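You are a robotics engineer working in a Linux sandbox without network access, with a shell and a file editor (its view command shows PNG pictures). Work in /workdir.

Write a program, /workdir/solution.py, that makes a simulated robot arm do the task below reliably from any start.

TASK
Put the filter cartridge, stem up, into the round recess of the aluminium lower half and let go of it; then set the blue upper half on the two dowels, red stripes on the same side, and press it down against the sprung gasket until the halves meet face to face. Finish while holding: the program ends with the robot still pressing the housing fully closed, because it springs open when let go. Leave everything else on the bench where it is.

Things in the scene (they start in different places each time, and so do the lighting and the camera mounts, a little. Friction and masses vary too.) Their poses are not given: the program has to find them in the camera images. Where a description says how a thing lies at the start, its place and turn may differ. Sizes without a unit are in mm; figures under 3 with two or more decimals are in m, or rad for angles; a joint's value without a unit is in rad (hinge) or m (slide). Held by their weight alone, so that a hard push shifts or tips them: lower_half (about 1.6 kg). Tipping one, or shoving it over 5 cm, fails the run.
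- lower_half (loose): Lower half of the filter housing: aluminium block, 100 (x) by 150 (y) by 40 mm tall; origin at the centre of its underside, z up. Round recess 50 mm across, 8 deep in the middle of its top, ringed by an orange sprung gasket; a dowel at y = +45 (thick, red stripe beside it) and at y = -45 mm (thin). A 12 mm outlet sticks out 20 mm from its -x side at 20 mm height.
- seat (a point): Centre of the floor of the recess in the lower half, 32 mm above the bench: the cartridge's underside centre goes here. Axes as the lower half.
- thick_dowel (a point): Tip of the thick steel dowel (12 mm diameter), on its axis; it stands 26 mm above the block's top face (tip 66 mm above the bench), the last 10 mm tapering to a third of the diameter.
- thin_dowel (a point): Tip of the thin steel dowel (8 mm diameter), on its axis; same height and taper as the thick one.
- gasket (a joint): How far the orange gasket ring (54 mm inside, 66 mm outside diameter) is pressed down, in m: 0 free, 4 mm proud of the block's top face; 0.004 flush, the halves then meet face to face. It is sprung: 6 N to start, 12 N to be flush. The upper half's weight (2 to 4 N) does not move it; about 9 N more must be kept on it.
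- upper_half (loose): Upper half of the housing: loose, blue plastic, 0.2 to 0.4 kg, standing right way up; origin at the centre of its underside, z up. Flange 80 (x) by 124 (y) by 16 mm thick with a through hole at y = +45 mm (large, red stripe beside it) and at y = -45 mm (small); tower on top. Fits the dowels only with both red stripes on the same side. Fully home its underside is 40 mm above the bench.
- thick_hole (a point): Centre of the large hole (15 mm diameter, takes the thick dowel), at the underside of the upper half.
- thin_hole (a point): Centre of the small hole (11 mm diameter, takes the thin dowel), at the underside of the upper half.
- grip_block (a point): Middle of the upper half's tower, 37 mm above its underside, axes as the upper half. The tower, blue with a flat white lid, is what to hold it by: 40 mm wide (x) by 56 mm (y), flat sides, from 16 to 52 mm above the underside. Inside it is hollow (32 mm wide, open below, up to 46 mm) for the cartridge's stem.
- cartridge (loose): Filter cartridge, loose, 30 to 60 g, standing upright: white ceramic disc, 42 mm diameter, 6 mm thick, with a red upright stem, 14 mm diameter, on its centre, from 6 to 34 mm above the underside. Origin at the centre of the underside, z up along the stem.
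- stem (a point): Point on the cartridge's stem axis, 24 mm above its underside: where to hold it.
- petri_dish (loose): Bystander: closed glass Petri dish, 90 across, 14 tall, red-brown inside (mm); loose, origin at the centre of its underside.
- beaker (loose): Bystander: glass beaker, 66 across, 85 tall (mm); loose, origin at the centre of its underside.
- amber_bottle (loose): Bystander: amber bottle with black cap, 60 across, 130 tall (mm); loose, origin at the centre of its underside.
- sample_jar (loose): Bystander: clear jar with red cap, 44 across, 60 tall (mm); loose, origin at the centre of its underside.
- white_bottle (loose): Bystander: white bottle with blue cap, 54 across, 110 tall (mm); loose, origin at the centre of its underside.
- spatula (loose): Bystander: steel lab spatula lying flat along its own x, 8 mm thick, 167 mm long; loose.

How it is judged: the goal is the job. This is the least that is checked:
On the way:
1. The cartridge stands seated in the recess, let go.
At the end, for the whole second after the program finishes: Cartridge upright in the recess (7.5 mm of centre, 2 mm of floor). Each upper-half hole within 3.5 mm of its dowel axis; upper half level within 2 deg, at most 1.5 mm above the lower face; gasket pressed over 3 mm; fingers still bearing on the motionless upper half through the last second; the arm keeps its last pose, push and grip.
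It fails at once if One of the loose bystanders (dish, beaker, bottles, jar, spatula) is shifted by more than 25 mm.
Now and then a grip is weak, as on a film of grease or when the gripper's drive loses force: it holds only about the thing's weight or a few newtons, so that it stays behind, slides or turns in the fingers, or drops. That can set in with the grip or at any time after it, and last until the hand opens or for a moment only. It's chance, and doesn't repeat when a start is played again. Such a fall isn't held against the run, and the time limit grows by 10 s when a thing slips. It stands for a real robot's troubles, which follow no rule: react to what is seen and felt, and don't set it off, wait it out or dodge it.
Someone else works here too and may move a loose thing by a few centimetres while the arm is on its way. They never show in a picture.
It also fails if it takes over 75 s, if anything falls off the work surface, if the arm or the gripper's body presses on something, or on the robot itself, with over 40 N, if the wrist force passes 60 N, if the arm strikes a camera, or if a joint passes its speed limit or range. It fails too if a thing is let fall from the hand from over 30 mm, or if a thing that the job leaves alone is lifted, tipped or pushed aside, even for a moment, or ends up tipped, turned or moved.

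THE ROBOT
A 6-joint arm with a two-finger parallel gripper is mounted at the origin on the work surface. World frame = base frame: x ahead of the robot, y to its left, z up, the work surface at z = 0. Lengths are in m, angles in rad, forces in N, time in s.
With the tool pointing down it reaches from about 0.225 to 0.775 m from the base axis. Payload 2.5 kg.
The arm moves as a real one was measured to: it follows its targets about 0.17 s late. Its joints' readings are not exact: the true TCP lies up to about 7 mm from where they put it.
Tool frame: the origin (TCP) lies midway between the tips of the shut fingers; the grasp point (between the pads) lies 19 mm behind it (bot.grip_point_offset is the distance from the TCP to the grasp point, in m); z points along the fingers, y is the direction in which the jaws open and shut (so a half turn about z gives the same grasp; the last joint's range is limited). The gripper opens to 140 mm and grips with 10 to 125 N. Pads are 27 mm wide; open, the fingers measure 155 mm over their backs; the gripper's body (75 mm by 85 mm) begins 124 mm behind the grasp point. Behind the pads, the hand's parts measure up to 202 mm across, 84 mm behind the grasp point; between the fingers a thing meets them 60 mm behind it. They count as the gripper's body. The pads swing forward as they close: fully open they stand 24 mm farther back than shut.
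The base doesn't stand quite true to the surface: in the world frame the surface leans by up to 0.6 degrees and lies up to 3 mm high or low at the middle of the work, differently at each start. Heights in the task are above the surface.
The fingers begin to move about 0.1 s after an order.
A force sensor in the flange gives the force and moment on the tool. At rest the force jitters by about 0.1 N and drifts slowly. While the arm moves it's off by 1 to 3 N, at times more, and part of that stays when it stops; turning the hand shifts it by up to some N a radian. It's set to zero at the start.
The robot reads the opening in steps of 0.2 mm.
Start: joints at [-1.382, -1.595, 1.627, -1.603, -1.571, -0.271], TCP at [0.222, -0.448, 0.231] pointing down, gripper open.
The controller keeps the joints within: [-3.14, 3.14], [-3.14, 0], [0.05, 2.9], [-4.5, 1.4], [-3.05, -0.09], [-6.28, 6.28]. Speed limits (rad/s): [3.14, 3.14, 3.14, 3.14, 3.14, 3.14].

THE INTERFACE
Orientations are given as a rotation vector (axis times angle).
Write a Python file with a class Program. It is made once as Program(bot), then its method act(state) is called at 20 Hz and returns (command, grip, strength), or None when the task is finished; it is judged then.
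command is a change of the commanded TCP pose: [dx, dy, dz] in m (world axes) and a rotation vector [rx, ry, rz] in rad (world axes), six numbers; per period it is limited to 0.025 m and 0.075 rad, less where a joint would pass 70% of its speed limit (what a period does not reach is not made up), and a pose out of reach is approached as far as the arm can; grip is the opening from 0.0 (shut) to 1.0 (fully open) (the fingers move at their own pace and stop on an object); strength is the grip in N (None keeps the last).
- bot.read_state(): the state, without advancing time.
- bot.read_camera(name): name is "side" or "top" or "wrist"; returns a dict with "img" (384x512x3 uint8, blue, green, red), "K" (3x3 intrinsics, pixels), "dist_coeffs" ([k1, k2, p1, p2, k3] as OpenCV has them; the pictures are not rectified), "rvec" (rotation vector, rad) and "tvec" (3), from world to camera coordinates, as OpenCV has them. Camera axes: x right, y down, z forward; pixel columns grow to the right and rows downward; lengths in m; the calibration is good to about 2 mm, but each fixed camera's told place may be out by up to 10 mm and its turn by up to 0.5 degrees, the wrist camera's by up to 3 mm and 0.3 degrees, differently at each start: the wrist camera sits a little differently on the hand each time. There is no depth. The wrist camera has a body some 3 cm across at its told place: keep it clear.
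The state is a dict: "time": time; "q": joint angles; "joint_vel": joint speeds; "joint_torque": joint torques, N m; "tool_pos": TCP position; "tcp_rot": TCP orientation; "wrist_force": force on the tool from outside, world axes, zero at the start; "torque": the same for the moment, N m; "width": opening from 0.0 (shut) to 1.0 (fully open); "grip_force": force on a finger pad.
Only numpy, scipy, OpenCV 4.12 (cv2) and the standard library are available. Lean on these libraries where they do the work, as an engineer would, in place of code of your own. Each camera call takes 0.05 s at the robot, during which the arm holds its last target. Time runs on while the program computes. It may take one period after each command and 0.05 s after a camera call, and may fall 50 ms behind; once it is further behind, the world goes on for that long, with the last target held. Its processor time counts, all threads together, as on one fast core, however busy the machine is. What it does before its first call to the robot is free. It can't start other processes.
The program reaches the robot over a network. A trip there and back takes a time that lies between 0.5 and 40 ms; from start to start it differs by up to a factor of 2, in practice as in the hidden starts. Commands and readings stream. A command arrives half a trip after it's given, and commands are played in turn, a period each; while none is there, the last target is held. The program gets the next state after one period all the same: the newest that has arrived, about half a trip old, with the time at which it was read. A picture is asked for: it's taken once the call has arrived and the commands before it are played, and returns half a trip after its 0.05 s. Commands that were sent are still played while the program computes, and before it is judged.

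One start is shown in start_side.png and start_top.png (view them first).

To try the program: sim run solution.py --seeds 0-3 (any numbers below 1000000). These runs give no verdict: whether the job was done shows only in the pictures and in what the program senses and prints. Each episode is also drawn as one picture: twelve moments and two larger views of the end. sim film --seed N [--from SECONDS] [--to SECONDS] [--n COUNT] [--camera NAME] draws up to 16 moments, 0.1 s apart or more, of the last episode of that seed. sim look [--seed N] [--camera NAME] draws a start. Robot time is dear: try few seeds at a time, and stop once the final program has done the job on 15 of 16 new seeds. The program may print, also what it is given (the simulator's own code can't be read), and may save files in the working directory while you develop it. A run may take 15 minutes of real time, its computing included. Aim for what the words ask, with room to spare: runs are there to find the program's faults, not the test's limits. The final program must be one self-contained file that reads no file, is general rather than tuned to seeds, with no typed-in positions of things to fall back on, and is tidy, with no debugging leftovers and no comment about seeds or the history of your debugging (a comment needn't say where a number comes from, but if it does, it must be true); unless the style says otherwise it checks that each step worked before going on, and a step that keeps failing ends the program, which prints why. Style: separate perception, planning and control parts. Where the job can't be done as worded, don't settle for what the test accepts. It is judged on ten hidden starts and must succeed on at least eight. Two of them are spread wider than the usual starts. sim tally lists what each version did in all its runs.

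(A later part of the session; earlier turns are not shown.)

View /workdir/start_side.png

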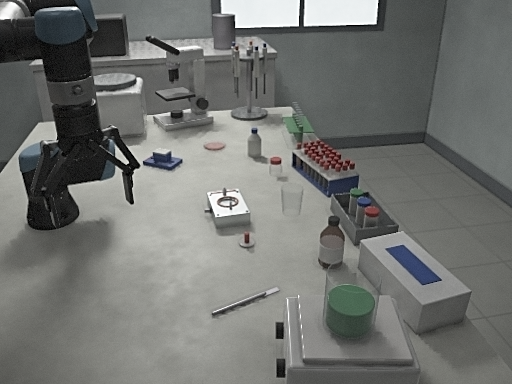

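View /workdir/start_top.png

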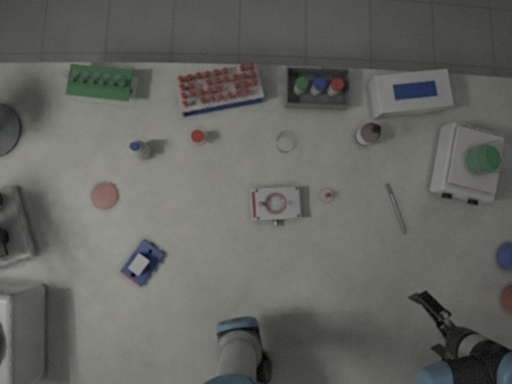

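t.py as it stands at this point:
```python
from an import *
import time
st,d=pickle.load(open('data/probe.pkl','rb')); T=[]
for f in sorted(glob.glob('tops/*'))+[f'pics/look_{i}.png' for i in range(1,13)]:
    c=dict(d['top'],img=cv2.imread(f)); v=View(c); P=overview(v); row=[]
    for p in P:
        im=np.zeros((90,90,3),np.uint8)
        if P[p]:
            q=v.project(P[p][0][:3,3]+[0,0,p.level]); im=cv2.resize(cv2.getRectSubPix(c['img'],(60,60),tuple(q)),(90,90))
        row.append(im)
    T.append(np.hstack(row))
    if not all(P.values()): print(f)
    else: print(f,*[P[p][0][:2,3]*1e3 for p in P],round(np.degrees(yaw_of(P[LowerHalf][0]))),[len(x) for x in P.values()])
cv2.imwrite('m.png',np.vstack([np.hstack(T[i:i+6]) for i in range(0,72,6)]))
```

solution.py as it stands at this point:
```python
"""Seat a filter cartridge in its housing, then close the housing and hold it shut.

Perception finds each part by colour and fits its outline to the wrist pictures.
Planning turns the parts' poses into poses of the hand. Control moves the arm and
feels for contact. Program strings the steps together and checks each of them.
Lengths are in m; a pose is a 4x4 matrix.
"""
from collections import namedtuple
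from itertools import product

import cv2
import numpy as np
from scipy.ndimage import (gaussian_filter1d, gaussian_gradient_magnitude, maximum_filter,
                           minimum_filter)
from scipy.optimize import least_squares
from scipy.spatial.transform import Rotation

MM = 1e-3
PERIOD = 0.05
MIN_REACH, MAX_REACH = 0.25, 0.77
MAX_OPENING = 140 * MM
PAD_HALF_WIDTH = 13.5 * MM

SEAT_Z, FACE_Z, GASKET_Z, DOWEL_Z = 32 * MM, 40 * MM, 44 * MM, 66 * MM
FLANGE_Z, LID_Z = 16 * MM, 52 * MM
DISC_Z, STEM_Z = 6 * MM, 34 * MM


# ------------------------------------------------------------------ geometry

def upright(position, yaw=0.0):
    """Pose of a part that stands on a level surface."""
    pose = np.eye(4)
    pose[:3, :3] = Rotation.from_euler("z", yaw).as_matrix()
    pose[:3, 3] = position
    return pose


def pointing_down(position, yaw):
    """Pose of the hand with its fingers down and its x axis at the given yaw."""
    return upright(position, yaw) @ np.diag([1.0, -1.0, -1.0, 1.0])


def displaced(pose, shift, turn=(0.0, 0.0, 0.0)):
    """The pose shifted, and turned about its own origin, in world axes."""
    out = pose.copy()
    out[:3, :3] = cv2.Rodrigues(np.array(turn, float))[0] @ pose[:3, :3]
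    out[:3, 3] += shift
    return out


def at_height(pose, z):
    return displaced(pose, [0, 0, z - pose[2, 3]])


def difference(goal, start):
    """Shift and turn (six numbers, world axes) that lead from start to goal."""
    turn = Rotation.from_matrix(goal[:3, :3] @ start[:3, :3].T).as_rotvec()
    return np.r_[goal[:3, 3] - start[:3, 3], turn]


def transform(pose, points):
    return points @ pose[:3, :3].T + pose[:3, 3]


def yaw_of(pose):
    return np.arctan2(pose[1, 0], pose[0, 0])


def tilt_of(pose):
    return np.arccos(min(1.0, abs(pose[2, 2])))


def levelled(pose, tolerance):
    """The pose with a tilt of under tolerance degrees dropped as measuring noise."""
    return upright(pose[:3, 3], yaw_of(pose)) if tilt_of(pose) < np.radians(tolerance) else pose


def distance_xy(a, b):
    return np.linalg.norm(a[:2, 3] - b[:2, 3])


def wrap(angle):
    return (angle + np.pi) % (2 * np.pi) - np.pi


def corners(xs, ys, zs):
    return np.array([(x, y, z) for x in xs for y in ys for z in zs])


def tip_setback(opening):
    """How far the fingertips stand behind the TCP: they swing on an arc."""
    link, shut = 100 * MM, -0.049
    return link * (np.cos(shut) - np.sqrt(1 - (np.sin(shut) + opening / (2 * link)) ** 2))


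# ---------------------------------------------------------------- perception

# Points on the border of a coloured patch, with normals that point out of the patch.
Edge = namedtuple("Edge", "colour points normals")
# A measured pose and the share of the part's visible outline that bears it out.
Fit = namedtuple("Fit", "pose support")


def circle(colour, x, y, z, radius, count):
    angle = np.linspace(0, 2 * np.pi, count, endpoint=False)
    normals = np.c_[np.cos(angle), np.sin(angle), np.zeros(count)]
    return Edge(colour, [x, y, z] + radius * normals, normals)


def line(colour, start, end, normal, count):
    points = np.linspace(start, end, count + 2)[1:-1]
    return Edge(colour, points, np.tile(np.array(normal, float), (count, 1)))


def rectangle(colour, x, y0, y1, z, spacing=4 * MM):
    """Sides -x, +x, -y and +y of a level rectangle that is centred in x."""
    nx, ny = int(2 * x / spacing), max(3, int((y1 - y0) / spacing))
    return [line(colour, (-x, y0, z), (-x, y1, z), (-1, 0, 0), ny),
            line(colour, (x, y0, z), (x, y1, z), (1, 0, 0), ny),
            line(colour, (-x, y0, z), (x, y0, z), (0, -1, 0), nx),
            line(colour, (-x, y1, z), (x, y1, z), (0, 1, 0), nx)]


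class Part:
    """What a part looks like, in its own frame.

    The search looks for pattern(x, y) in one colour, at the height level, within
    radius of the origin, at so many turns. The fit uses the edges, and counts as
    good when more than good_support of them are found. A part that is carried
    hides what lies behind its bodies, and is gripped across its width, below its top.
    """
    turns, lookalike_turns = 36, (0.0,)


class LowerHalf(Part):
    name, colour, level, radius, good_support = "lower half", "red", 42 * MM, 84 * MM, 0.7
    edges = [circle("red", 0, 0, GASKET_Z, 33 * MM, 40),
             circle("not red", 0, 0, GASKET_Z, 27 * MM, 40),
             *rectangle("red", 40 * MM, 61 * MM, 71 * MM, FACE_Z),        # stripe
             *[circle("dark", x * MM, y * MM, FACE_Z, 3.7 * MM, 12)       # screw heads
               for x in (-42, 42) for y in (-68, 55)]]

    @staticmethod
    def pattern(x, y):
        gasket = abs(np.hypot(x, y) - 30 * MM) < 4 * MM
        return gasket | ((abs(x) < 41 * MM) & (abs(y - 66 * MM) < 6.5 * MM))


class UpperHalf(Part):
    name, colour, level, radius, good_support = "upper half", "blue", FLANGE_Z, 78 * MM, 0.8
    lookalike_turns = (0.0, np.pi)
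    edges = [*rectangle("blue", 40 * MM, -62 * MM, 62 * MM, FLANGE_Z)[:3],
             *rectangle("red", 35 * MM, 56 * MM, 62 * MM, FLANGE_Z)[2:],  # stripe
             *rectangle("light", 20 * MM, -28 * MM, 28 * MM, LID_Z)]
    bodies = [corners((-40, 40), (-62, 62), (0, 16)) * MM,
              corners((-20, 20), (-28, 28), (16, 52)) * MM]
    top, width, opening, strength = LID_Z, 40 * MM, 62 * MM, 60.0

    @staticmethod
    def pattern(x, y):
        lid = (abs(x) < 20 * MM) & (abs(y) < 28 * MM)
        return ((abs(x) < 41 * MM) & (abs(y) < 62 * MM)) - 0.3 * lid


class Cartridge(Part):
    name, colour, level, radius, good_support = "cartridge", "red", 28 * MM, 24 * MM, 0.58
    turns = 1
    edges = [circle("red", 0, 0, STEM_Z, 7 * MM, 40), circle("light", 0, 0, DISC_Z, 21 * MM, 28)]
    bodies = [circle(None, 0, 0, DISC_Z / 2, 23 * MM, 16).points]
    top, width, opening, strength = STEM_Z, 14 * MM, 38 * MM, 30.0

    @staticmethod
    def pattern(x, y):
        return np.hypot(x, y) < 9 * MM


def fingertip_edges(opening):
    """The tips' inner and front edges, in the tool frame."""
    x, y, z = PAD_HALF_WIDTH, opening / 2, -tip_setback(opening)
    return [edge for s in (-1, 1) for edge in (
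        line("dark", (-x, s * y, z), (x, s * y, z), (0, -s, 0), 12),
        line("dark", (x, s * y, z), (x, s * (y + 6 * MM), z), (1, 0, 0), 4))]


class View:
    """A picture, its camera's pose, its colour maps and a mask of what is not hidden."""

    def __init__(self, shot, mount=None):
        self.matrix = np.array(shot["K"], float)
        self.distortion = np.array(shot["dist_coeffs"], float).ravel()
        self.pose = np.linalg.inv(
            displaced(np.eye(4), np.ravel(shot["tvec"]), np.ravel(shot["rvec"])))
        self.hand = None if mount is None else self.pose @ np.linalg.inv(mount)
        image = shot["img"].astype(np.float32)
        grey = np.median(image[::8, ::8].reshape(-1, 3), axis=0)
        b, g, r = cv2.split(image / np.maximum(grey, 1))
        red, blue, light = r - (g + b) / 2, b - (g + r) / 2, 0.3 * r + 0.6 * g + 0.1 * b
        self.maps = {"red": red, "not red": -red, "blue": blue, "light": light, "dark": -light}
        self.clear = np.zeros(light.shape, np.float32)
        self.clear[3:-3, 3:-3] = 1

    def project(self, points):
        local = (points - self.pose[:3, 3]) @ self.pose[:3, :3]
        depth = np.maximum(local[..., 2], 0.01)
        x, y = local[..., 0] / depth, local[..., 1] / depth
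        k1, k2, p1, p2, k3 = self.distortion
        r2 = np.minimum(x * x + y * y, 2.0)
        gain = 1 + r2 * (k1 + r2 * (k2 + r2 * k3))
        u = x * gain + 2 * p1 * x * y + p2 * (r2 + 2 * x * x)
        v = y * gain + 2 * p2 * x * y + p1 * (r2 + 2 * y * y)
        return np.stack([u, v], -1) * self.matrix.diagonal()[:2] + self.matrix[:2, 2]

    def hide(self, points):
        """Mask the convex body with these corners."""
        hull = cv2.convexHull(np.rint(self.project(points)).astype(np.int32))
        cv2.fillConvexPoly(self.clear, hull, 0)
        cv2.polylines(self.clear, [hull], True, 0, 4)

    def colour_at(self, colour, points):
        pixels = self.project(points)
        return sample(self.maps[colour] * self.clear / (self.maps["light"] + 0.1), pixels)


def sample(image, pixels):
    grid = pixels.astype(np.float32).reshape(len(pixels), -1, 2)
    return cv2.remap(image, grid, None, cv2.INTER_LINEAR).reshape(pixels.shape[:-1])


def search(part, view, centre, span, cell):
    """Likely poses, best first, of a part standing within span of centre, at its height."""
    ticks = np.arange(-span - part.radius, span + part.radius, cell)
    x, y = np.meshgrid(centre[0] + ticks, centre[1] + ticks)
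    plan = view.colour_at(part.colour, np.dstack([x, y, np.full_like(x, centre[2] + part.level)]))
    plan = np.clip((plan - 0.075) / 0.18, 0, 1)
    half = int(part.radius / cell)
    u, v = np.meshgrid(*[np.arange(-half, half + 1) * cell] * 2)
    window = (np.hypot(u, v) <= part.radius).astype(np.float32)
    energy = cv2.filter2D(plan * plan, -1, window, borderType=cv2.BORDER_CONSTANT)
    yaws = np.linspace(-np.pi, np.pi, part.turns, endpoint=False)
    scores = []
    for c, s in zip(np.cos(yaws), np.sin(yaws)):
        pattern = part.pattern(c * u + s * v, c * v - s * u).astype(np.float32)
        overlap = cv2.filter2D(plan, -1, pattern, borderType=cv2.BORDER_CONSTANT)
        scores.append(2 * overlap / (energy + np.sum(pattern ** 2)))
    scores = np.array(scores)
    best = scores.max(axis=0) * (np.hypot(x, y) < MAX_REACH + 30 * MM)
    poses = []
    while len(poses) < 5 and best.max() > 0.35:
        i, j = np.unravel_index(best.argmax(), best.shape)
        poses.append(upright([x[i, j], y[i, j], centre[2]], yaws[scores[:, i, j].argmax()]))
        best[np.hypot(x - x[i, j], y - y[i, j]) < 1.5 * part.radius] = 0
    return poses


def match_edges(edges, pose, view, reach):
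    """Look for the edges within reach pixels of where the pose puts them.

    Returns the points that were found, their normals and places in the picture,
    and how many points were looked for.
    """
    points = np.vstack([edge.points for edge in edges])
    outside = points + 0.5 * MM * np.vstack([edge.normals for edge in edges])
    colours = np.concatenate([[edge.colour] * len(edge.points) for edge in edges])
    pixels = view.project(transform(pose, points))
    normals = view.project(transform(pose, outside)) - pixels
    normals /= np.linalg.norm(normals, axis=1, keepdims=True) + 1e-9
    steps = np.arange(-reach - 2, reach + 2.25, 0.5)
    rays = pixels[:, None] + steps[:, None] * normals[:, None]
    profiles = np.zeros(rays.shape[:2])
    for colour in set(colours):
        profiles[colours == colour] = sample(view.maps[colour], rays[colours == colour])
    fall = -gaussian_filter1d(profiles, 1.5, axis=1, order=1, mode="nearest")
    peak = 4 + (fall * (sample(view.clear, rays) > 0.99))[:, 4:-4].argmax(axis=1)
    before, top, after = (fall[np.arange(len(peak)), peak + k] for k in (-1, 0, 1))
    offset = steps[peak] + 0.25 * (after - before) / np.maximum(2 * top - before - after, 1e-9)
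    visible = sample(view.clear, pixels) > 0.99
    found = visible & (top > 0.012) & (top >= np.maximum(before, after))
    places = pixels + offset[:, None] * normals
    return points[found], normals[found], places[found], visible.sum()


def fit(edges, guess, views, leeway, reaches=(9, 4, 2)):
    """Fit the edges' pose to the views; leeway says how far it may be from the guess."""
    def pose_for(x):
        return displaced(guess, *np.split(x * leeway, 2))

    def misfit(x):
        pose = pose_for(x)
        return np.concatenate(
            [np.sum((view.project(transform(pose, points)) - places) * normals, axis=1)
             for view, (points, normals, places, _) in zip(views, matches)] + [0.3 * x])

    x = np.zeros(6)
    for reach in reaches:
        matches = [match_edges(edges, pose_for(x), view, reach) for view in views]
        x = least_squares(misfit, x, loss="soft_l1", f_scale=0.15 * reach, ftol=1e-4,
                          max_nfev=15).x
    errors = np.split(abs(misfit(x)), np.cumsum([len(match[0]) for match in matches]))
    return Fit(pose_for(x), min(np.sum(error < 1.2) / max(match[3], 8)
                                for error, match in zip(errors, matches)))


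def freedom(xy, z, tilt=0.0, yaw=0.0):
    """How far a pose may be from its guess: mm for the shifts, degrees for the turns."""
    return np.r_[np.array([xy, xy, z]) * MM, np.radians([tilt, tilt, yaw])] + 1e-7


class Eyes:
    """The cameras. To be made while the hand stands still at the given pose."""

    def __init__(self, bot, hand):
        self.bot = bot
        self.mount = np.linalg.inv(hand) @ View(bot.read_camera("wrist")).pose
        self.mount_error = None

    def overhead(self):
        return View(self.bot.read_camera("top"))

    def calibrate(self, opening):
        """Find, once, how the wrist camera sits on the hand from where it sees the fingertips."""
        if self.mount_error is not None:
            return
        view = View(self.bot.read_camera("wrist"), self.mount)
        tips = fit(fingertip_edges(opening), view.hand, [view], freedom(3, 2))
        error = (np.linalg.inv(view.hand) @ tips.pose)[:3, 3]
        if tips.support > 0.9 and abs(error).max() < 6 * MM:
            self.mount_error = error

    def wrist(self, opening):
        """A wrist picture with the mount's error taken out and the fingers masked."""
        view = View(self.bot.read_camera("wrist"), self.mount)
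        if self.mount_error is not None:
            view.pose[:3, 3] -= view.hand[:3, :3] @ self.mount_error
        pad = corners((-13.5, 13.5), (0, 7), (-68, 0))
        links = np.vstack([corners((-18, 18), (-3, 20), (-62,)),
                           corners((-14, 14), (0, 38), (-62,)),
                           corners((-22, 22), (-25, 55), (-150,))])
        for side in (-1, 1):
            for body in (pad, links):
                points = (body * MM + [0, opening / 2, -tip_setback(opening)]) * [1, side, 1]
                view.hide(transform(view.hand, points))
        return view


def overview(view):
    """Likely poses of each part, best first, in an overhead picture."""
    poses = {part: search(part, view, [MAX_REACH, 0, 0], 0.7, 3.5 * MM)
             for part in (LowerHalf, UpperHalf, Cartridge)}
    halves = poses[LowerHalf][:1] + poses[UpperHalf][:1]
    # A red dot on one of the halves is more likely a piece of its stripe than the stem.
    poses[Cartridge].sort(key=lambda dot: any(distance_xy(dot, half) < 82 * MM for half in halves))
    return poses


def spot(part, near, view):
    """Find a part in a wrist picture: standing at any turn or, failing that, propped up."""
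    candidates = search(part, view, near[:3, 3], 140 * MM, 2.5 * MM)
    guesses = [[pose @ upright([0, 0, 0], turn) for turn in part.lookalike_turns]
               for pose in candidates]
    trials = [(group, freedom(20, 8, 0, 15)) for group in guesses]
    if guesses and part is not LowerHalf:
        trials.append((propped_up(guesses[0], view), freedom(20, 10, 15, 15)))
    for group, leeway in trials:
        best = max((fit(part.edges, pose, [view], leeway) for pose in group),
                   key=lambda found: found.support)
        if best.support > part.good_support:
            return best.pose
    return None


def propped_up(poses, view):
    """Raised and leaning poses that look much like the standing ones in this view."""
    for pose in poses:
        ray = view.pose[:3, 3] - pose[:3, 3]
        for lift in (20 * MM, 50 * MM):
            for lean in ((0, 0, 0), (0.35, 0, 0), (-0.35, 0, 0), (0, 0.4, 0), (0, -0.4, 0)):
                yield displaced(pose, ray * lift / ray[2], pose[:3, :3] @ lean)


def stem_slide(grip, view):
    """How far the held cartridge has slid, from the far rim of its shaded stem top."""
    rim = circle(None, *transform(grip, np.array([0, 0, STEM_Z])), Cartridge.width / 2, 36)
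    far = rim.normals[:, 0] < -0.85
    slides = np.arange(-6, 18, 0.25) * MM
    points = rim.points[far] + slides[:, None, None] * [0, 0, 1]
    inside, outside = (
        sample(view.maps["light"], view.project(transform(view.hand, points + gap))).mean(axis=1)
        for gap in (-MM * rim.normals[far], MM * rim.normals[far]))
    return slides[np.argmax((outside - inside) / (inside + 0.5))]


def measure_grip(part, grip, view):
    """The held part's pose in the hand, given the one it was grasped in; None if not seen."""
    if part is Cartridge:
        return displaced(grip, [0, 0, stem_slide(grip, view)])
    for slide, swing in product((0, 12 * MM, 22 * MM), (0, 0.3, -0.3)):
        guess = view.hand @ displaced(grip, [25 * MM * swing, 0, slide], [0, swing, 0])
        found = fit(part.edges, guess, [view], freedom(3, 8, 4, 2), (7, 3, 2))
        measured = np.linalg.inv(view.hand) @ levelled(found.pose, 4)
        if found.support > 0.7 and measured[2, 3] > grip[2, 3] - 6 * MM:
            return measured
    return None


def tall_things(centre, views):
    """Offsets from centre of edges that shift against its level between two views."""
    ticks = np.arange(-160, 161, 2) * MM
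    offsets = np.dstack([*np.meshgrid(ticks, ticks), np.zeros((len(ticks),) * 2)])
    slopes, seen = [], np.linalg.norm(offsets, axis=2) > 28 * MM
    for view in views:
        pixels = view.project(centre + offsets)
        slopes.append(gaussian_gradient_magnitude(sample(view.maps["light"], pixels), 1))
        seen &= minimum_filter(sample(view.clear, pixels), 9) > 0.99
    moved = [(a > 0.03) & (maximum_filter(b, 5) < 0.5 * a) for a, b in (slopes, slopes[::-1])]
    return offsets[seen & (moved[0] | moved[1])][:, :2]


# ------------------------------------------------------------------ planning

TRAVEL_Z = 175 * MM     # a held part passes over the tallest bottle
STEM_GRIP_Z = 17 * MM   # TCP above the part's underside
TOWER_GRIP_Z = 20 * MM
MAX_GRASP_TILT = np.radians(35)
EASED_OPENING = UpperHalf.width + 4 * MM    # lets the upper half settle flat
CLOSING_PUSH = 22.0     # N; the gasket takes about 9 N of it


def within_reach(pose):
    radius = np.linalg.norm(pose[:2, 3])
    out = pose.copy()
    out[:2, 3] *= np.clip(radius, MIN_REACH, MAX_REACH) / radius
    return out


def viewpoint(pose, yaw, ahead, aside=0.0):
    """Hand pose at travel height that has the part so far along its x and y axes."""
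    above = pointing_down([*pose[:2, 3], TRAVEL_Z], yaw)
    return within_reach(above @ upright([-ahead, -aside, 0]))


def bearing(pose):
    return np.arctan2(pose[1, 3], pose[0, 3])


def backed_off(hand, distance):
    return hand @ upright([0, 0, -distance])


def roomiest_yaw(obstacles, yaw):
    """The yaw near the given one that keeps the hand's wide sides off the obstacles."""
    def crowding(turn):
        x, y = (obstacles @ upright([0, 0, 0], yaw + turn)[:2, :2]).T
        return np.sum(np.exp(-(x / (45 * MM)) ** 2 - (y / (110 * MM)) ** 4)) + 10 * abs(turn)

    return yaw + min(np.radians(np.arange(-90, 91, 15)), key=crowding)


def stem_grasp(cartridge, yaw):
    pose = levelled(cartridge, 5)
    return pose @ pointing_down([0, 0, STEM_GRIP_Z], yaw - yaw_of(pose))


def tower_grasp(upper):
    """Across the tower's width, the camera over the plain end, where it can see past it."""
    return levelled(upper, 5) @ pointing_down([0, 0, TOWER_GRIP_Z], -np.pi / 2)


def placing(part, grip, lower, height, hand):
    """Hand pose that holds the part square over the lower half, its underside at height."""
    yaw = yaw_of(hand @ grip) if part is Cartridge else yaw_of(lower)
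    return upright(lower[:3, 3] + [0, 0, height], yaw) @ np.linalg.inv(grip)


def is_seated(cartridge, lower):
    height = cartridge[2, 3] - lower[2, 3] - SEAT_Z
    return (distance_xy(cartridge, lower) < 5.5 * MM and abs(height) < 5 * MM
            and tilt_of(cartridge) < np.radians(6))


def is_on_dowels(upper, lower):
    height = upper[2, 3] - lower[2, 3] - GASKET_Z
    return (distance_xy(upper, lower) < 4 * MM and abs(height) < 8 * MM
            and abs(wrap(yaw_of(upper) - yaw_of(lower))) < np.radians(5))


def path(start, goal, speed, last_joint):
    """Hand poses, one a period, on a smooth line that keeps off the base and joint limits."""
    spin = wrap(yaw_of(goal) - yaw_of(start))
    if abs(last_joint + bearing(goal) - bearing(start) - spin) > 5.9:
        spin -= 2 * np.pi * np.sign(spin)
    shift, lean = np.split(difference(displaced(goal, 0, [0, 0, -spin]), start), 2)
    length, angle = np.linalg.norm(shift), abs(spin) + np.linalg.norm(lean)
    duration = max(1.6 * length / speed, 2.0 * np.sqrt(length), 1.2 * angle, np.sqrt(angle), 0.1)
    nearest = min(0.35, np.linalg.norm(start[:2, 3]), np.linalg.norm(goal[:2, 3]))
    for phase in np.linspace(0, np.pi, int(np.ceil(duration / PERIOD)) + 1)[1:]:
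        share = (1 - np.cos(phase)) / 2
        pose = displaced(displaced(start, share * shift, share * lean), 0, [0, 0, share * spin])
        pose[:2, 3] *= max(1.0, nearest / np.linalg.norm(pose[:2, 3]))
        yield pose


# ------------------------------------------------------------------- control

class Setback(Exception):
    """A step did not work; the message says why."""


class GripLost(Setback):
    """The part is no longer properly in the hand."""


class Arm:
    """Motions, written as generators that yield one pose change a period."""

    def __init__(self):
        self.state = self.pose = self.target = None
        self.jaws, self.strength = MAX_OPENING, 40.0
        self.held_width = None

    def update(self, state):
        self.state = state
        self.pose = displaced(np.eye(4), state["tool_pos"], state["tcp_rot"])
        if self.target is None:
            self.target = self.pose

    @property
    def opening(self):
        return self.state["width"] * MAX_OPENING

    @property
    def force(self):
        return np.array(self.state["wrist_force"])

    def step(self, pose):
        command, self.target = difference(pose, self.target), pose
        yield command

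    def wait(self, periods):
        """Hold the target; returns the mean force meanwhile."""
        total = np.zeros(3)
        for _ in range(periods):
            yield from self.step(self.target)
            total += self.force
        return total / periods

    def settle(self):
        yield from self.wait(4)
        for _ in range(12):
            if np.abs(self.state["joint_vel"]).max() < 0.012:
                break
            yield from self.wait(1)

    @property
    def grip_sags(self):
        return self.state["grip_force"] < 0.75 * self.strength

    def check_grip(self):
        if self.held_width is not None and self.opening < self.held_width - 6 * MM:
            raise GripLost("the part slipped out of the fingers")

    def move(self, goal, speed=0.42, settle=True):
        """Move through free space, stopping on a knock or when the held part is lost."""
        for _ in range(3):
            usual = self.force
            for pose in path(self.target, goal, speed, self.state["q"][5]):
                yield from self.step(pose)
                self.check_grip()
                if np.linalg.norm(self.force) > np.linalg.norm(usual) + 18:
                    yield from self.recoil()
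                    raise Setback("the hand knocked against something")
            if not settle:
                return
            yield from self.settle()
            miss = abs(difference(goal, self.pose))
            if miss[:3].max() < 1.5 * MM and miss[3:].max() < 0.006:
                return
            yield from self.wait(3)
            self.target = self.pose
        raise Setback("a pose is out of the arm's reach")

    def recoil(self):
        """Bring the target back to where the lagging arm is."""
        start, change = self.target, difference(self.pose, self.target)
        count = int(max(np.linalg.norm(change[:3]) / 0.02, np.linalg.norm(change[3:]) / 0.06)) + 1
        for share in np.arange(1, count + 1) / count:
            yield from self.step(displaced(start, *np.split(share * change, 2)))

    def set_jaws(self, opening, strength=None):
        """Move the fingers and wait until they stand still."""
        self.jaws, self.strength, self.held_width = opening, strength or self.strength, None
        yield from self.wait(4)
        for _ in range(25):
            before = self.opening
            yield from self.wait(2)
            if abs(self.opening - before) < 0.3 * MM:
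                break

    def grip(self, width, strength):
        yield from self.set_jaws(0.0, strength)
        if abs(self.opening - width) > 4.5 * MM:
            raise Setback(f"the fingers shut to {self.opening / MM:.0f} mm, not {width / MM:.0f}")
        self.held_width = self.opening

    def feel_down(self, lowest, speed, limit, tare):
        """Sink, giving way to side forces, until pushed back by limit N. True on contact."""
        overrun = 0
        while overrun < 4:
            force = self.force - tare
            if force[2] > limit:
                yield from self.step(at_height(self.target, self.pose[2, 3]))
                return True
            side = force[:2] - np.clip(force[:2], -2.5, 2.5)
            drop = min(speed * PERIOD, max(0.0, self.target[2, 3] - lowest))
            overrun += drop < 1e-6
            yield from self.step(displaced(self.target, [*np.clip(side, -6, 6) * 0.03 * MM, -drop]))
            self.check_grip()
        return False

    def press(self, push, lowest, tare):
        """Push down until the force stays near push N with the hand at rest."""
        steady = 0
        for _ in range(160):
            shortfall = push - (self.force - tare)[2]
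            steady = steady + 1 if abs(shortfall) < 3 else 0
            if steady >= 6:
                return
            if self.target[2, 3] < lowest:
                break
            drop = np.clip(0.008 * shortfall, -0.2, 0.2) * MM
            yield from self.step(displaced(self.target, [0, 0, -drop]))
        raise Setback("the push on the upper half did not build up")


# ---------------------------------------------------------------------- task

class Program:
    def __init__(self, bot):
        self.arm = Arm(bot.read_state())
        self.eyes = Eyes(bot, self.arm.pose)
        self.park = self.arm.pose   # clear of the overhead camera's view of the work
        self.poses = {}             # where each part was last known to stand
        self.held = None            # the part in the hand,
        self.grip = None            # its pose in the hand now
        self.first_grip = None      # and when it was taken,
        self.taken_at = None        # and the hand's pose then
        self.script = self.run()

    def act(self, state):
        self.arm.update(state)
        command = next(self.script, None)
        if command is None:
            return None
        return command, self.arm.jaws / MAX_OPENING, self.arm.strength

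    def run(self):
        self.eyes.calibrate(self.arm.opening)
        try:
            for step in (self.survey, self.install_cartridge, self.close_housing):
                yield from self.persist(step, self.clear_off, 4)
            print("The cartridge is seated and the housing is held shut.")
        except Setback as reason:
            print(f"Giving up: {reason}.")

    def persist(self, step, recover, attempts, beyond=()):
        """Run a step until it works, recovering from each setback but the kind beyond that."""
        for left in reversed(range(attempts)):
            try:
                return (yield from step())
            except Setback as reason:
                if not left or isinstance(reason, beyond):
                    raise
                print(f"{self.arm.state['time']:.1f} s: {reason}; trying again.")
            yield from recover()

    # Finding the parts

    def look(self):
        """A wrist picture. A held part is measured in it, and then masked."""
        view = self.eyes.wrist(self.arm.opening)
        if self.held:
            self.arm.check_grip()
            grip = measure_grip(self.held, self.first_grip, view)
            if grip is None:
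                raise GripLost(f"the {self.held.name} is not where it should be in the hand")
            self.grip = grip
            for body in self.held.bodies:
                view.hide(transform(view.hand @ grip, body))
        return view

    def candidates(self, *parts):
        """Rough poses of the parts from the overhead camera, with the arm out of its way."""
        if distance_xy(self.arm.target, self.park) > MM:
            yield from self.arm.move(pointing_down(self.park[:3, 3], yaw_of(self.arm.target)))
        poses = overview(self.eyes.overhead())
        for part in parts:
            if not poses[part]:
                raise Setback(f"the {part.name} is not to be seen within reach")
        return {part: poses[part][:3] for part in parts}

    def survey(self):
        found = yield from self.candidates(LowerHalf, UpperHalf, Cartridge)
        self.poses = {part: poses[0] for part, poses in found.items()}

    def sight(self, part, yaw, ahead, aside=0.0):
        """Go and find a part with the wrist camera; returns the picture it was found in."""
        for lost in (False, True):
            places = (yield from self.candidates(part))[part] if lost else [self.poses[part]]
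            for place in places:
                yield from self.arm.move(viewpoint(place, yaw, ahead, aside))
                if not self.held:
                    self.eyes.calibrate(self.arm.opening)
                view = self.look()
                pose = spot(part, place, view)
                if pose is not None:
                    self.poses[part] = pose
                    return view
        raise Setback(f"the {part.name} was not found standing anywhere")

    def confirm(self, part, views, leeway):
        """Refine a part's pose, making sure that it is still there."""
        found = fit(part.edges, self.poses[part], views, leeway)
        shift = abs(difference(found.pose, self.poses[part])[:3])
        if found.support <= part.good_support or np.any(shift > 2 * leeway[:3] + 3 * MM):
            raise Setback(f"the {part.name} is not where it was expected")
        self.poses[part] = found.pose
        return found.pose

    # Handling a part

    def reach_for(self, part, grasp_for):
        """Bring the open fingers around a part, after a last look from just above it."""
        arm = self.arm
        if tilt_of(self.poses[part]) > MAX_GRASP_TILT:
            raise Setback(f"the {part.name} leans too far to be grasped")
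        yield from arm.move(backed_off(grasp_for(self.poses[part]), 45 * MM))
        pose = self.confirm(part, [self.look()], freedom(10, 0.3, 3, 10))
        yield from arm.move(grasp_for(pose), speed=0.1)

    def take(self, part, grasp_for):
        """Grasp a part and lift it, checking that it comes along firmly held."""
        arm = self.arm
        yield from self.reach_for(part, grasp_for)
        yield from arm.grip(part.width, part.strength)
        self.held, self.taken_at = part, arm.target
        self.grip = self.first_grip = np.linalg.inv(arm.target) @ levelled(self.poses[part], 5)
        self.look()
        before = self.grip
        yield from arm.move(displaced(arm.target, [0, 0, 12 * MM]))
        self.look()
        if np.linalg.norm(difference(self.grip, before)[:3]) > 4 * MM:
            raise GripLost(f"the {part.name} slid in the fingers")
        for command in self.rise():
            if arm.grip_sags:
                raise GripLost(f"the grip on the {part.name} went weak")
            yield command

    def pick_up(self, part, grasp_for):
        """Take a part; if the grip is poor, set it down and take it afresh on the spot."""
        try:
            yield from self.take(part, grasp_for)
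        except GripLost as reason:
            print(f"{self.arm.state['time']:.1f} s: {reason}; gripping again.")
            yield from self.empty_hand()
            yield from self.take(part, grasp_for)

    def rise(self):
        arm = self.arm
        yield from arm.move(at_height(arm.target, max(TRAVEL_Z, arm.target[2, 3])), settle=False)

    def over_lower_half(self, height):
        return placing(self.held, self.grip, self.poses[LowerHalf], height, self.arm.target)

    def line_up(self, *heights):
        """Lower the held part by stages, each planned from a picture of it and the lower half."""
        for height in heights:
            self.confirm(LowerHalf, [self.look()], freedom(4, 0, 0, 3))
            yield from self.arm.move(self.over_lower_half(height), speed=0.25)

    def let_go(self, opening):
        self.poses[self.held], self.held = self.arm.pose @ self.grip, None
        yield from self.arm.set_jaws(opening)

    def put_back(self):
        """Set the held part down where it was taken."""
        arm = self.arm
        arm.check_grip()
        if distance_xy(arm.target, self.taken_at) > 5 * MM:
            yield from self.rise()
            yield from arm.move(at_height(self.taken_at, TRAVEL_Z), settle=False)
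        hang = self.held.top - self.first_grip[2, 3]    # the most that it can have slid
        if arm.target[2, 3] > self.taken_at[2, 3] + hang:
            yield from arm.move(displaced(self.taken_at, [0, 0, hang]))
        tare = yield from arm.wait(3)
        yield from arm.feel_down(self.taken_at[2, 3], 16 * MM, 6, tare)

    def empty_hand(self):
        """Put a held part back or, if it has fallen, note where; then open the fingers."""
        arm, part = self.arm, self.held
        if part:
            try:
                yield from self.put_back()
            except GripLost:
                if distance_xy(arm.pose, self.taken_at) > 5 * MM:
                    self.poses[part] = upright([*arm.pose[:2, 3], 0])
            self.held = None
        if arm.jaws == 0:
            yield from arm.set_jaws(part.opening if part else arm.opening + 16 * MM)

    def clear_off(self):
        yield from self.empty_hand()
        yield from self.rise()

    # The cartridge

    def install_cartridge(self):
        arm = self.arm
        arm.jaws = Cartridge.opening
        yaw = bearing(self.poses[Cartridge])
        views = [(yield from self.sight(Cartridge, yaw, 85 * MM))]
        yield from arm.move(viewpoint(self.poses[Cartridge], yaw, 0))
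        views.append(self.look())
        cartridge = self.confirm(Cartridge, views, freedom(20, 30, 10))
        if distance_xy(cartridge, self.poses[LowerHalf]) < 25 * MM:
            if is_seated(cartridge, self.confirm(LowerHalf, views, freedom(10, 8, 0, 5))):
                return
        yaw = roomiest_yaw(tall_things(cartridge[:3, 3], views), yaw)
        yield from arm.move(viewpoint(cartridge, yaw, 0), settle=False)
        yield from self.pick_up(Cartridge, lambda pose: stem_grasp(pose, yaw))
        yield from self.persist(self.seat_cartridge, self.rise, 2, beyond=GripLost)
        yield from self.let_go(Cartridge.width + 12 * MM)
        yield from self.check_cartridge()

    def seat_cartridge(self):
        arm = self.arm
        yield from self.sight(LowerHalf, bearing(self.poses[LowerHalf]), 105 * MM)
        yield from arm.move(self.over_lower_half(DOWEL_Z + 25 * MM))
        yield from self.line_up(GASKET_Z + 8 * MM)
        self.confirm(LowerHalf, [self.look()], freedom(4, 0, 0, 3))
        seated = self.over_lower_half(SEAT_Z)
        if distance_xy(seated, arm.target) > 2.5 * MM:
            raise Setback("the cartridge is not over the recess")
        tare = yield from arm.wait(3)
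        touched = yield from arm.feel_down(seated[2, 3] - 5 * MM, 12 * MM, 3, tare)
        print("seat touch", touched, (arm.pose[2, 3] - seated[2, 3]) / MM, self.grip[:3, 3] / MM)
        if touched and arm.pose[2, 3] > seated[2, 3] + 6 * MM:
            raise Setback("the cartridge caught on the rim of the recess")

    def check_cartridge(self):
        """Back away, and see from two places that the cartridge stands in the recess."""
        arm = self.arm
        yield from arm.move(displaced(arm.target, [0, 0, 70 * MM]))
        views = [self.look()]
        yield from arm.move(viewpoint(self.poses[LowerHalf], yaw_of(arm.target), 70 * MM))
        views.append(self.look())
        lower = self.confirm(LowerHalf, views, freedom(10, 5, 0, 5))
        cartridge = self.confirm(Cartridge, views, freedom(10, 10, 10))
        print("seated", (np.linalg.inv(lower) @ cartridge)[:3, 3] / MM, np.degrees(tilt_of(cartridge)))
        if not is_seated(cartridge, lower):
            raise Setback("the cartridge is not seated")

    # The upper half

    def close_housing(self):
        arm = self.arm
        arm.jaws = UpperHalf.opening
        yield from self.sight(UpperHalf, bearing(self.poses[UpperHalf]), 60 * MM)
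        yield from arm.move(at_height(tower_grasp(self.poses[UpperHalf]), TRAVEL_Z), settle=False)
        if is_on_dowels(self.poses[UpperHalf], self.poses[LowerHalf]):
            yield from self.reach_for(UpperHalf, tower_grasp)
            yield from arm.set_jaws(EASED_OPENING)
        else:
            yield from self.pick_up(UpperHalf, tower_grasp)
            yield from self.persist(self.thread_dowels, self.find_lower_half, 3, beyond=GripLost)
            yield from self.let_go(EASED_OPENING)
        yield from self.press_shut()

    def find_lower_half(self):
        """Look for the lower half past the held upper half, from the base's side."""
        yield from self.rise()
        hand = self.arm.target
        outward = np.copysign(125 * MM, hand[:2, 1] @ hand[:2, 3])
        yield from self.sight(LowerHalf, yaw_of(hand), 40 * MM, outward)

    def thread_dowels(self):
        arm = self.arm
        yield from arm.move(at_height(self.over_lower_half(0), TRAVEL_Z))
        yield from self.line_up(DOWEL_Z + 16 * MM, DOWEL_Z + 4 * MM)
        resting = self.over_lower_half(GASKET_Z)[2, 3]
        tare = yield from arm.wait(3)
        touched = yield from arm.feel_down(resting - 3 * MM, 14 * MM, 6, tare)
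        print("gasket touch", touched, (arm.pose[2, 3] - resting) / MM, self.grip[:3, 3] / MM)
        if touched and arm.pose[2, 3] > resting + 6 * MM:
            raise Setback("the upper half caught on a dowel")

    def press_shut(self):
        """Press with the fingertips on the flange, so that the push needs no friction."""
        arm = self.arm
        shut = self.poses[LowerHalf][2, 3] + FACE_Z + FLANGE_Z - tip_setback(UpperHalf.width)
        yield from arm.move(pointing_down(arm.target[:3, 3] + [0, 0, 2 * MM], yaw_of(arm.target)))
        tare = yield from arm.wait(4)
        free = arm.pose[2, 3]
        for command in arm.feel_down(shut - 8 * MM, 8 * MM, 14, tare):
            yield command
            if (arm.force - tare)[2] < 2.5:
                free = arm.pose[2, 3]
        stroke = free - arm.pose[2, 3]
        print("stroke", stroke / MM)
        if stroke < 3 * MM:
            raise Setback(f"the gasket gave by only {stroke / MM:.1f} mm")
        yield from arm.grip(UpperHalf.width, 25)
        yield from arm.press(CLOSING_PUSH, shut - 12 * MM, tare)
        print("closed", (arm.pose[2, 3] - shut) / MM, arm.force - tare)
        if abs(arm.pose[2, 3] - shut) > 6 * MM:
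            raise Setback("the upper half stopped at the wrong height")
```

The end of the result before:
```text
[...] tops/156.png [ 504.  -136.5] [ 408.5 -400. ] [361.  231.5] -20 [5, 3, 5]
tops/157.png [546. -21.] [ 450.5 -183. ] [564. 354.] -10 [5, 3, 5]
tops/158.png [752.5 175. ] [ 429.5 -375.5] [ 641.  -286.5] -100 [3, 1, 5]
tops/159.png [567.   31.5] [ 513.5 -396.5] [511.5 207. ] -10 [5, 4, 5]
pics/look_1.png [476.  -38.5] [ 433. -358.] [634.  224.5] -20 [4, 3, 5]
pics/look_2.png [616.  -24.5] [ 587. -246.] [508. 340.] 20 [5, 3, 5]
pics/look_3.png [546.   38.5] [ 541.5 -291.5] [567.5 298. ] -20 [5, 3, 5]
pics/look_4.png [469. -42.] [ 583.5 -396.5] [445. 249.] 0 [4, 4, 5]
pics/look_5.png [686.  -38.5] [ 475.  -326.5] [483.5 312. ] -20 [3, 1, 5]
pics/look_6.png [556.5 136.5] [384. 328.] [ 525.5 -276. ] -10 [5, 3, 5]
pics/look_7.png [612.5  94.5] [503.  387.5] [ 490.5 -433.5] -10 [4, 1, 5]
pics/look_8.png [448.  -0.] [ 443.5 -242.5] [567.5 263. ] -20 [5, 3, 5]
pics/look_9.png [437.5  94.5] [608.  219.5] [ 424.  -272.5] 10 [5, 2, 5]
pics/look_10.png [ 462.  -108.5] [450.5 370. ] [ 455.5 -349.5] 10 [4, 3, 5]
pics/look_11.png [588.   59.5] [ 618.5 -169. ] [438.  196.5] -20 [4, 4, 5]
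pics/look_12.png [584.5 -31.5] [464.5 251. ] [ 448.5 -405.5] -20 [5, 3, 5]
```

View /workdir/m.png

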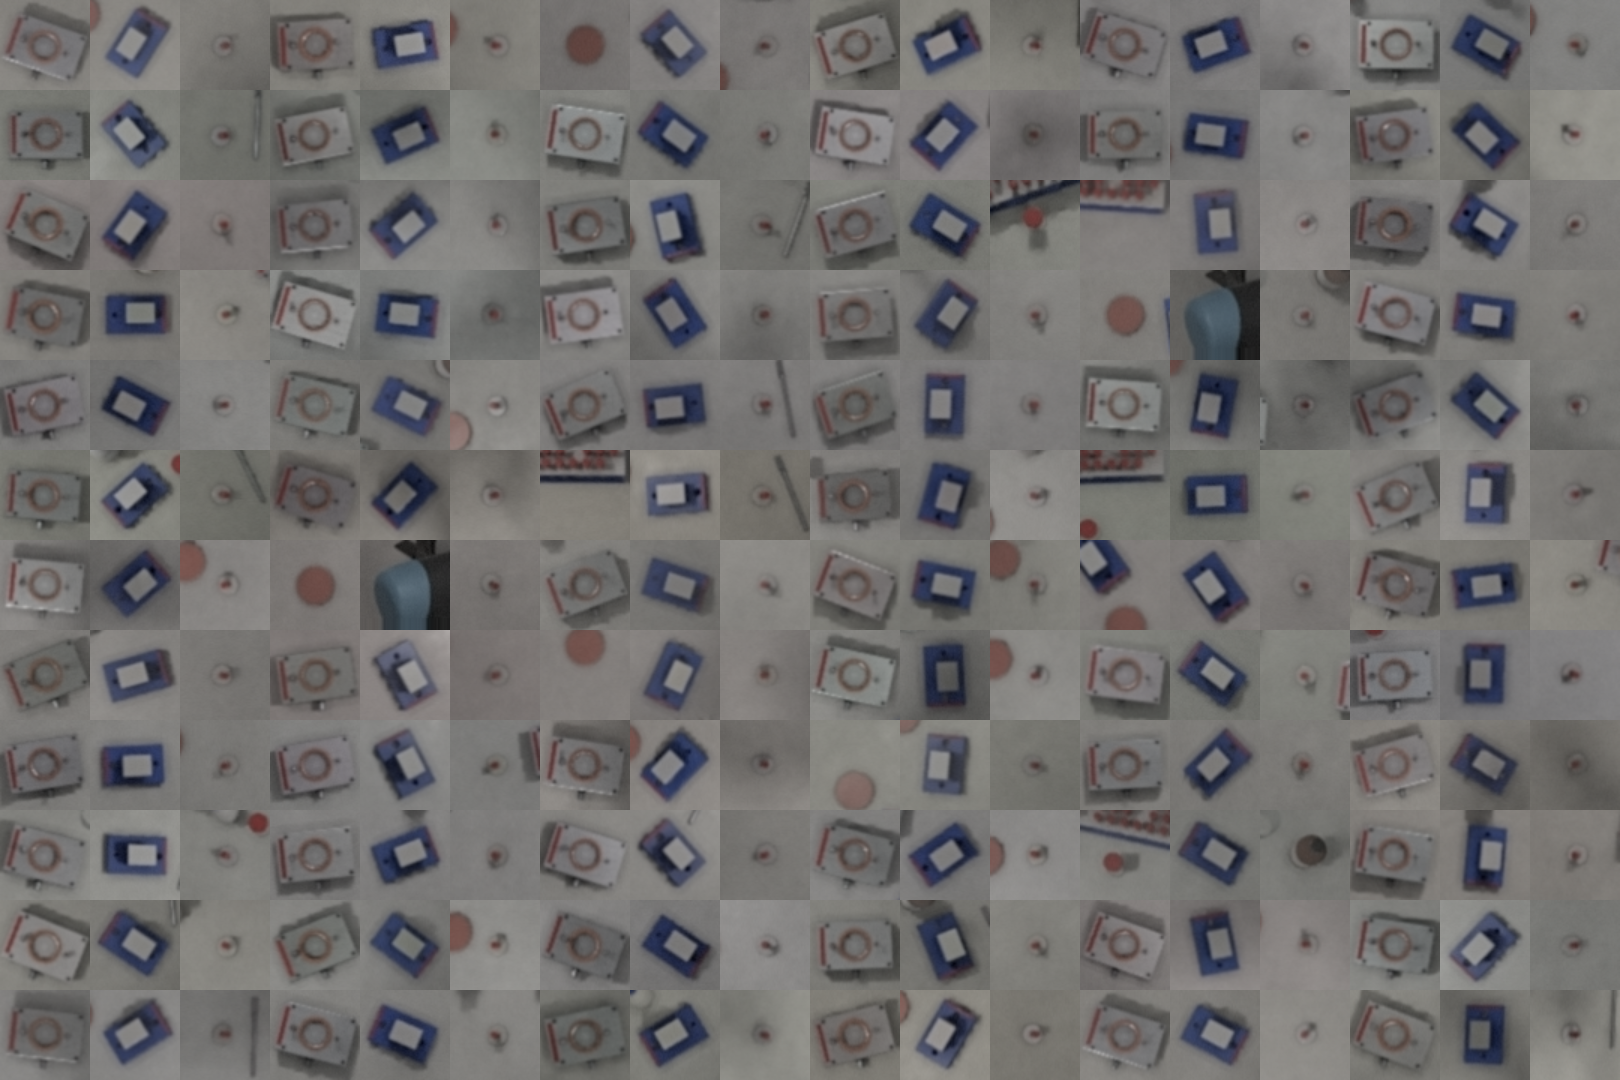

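```bash
cd /workdir; python3 - <<'E'
s=open('solution.py').read()
i=s.index("def search("); j=s.index("def match_edges")
s=s[:i]+'''def search(part, view, centre, span, cell):
    """Likely poses, best first, of a part standing within span of centre, at its height.

    The view is redrawn as a plan, and the part's pattern is correlated with it at every turn.
    """
    ticks = np.arange(-span - part.radius, span + part.radius, cell)
    x, y = np.meshgrid(centre[0] + ticks, centre[1] + ticks)
    pixels = view.project(np.dstack([x, y, np.full_like(x, centre[2] + part.level)]))
    plan = sample(np.maximum(view.maps[part.colour], 0) * view.clear, pixels)
    half = int(part.radius / cell)
    u, v = np.meshgrid(*[np.arange(-half, half + 1) * cell] * 2)
    window = np.hypot(u, v) <= part.radius

    def local_mean(image, weights=1.0):
        kernel = (weights * window / window.sum()).astype(np.float32)
        return cv2.filter2D(image, -1, kernel, borderType=cv2.BORDER_CONSTANT)

    spread = np.sqrt(local_mean(plan ** 2) - local_mean(plan) ** 2 + 0.03 ** 2)
    yaws = np.linspace(-np.pi, np.pi, part.turns, endpoint=False)
    scores = []
    for c, s in zip(np.cos(yaws), np.sin(yaws)):
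        pattern = part.pattern(c * u + s * v, c * v - s * u).astype(np.float32)
        pattern = cv2.GaussianBlur(pattern, None, 3 * MM / cell)
        scores.append(local_mean(plan, (pattern - pattern[window].mean()) / pattern[window].std()))
    scores = np.array(scores)
    best = scores.max(axis=0) / spread * ((np.hypot(x, y) < MAX_REACH + 20 * MM) & (x > 0.1))
    poses = []
    while len(poses) < 5 and best.max() > 0.4:
        i, j = np.unravel_index(best.argmax(), best.shape)
        poses.append(upright([x[i, j], y[i, j], centre[2]], yaws[scores[:, i, j].argmax()]))
        best[np.hypot(x - x[i, j], y - y[i, j]) < 1.5 * part.radius] = 0
    return poses


'''+s[j:]
i=s.index("\n    def colour_at"); j=s.index("\n\ndef sample")
s=s[:i]+s[j:]
s=s.replace("return gasket | ((abs(x) < 41 * MM) & (abs(y - 66 * MM) < 6.5 * MM))","return 0.7 * gasket + ((abs(x) < 40 * MM) & (abs(y - 66 * MM) < 5.5 * MM))").replace("- 0.3 * lid","- 0.6 * lid")
s=s.replace('''    def __init__(self):
        self.state = self.pose = self.target = None
''','''    def __init__(self, state):
        self.update(state)
        self.target = self.pose
''').replace('''        if self.target is None:
            self.target = self.pose
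''','')
open('solution.py','w').write(s)
E
cat > t.py <<'E'
import pickle,glob
exec(open('solution.py').read().replace("        poses.append(upright([x[i","        SC.setdefault(part,[]).append(best.max())\n        poses.append(upright([x[i"))
np.set_printoptions(precision=2,suppress=True)
st,d=pickle.load(open('data/probe.pkl','rb')); T=[]; A=[]
for f in sorted(glob.glob('tops/*'))+[f'pics/look_{i}.png' for i in range(1,13)]:
    SC={}; c=dict(d['top'],img=cv2.imread(f)); v=View(c); P=overview(v); row=[]
    for p in P:
        im=np.zeros((90,90,3),np.uint8)
        if P[p]:
            q=v.project(P[p][0][:3,3]+[0,0,p.level]); im=cv2.resize(cv2.getRectSubPix(c['img'],(60,60),tuple(q)),(90,90))
        row.append(im)
    T.append(np.hstack(row)); A.append([(SC.get(p,[])+[0,0])[:2] for p in P])
A=np.array(A); print(np.sort(A[:,:,0],0)[:4].T, np.sort(A[:,:,1],0)[-4:].T, np.sort(A[:,:,0]-A[:,:,1],0)[:4].T,sep='\n')
cv2.imwrite('m.png',np.vstack([np.hstack(T[i:i+6]) for i in range(0,72,6)]))
E
python3 t.py
```

View /workdir/m.png

```text
[[0.6  0.65 0.65 0.66]
 [0.74 0.75 0.76 0.76]
 [0.68 0.7  0.74 0.74]]
[[0.59 0.61 0.62 0.62]
 [0.47 0.47 0.48 0.49]
 [0.7  0.7  0.71 0.71]]
[[0.15 0.19 0.2  0.2 ]
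 [0.28 0.34 0.34 0.36]
 [0.01 0.04 0.04 0.04]]
```

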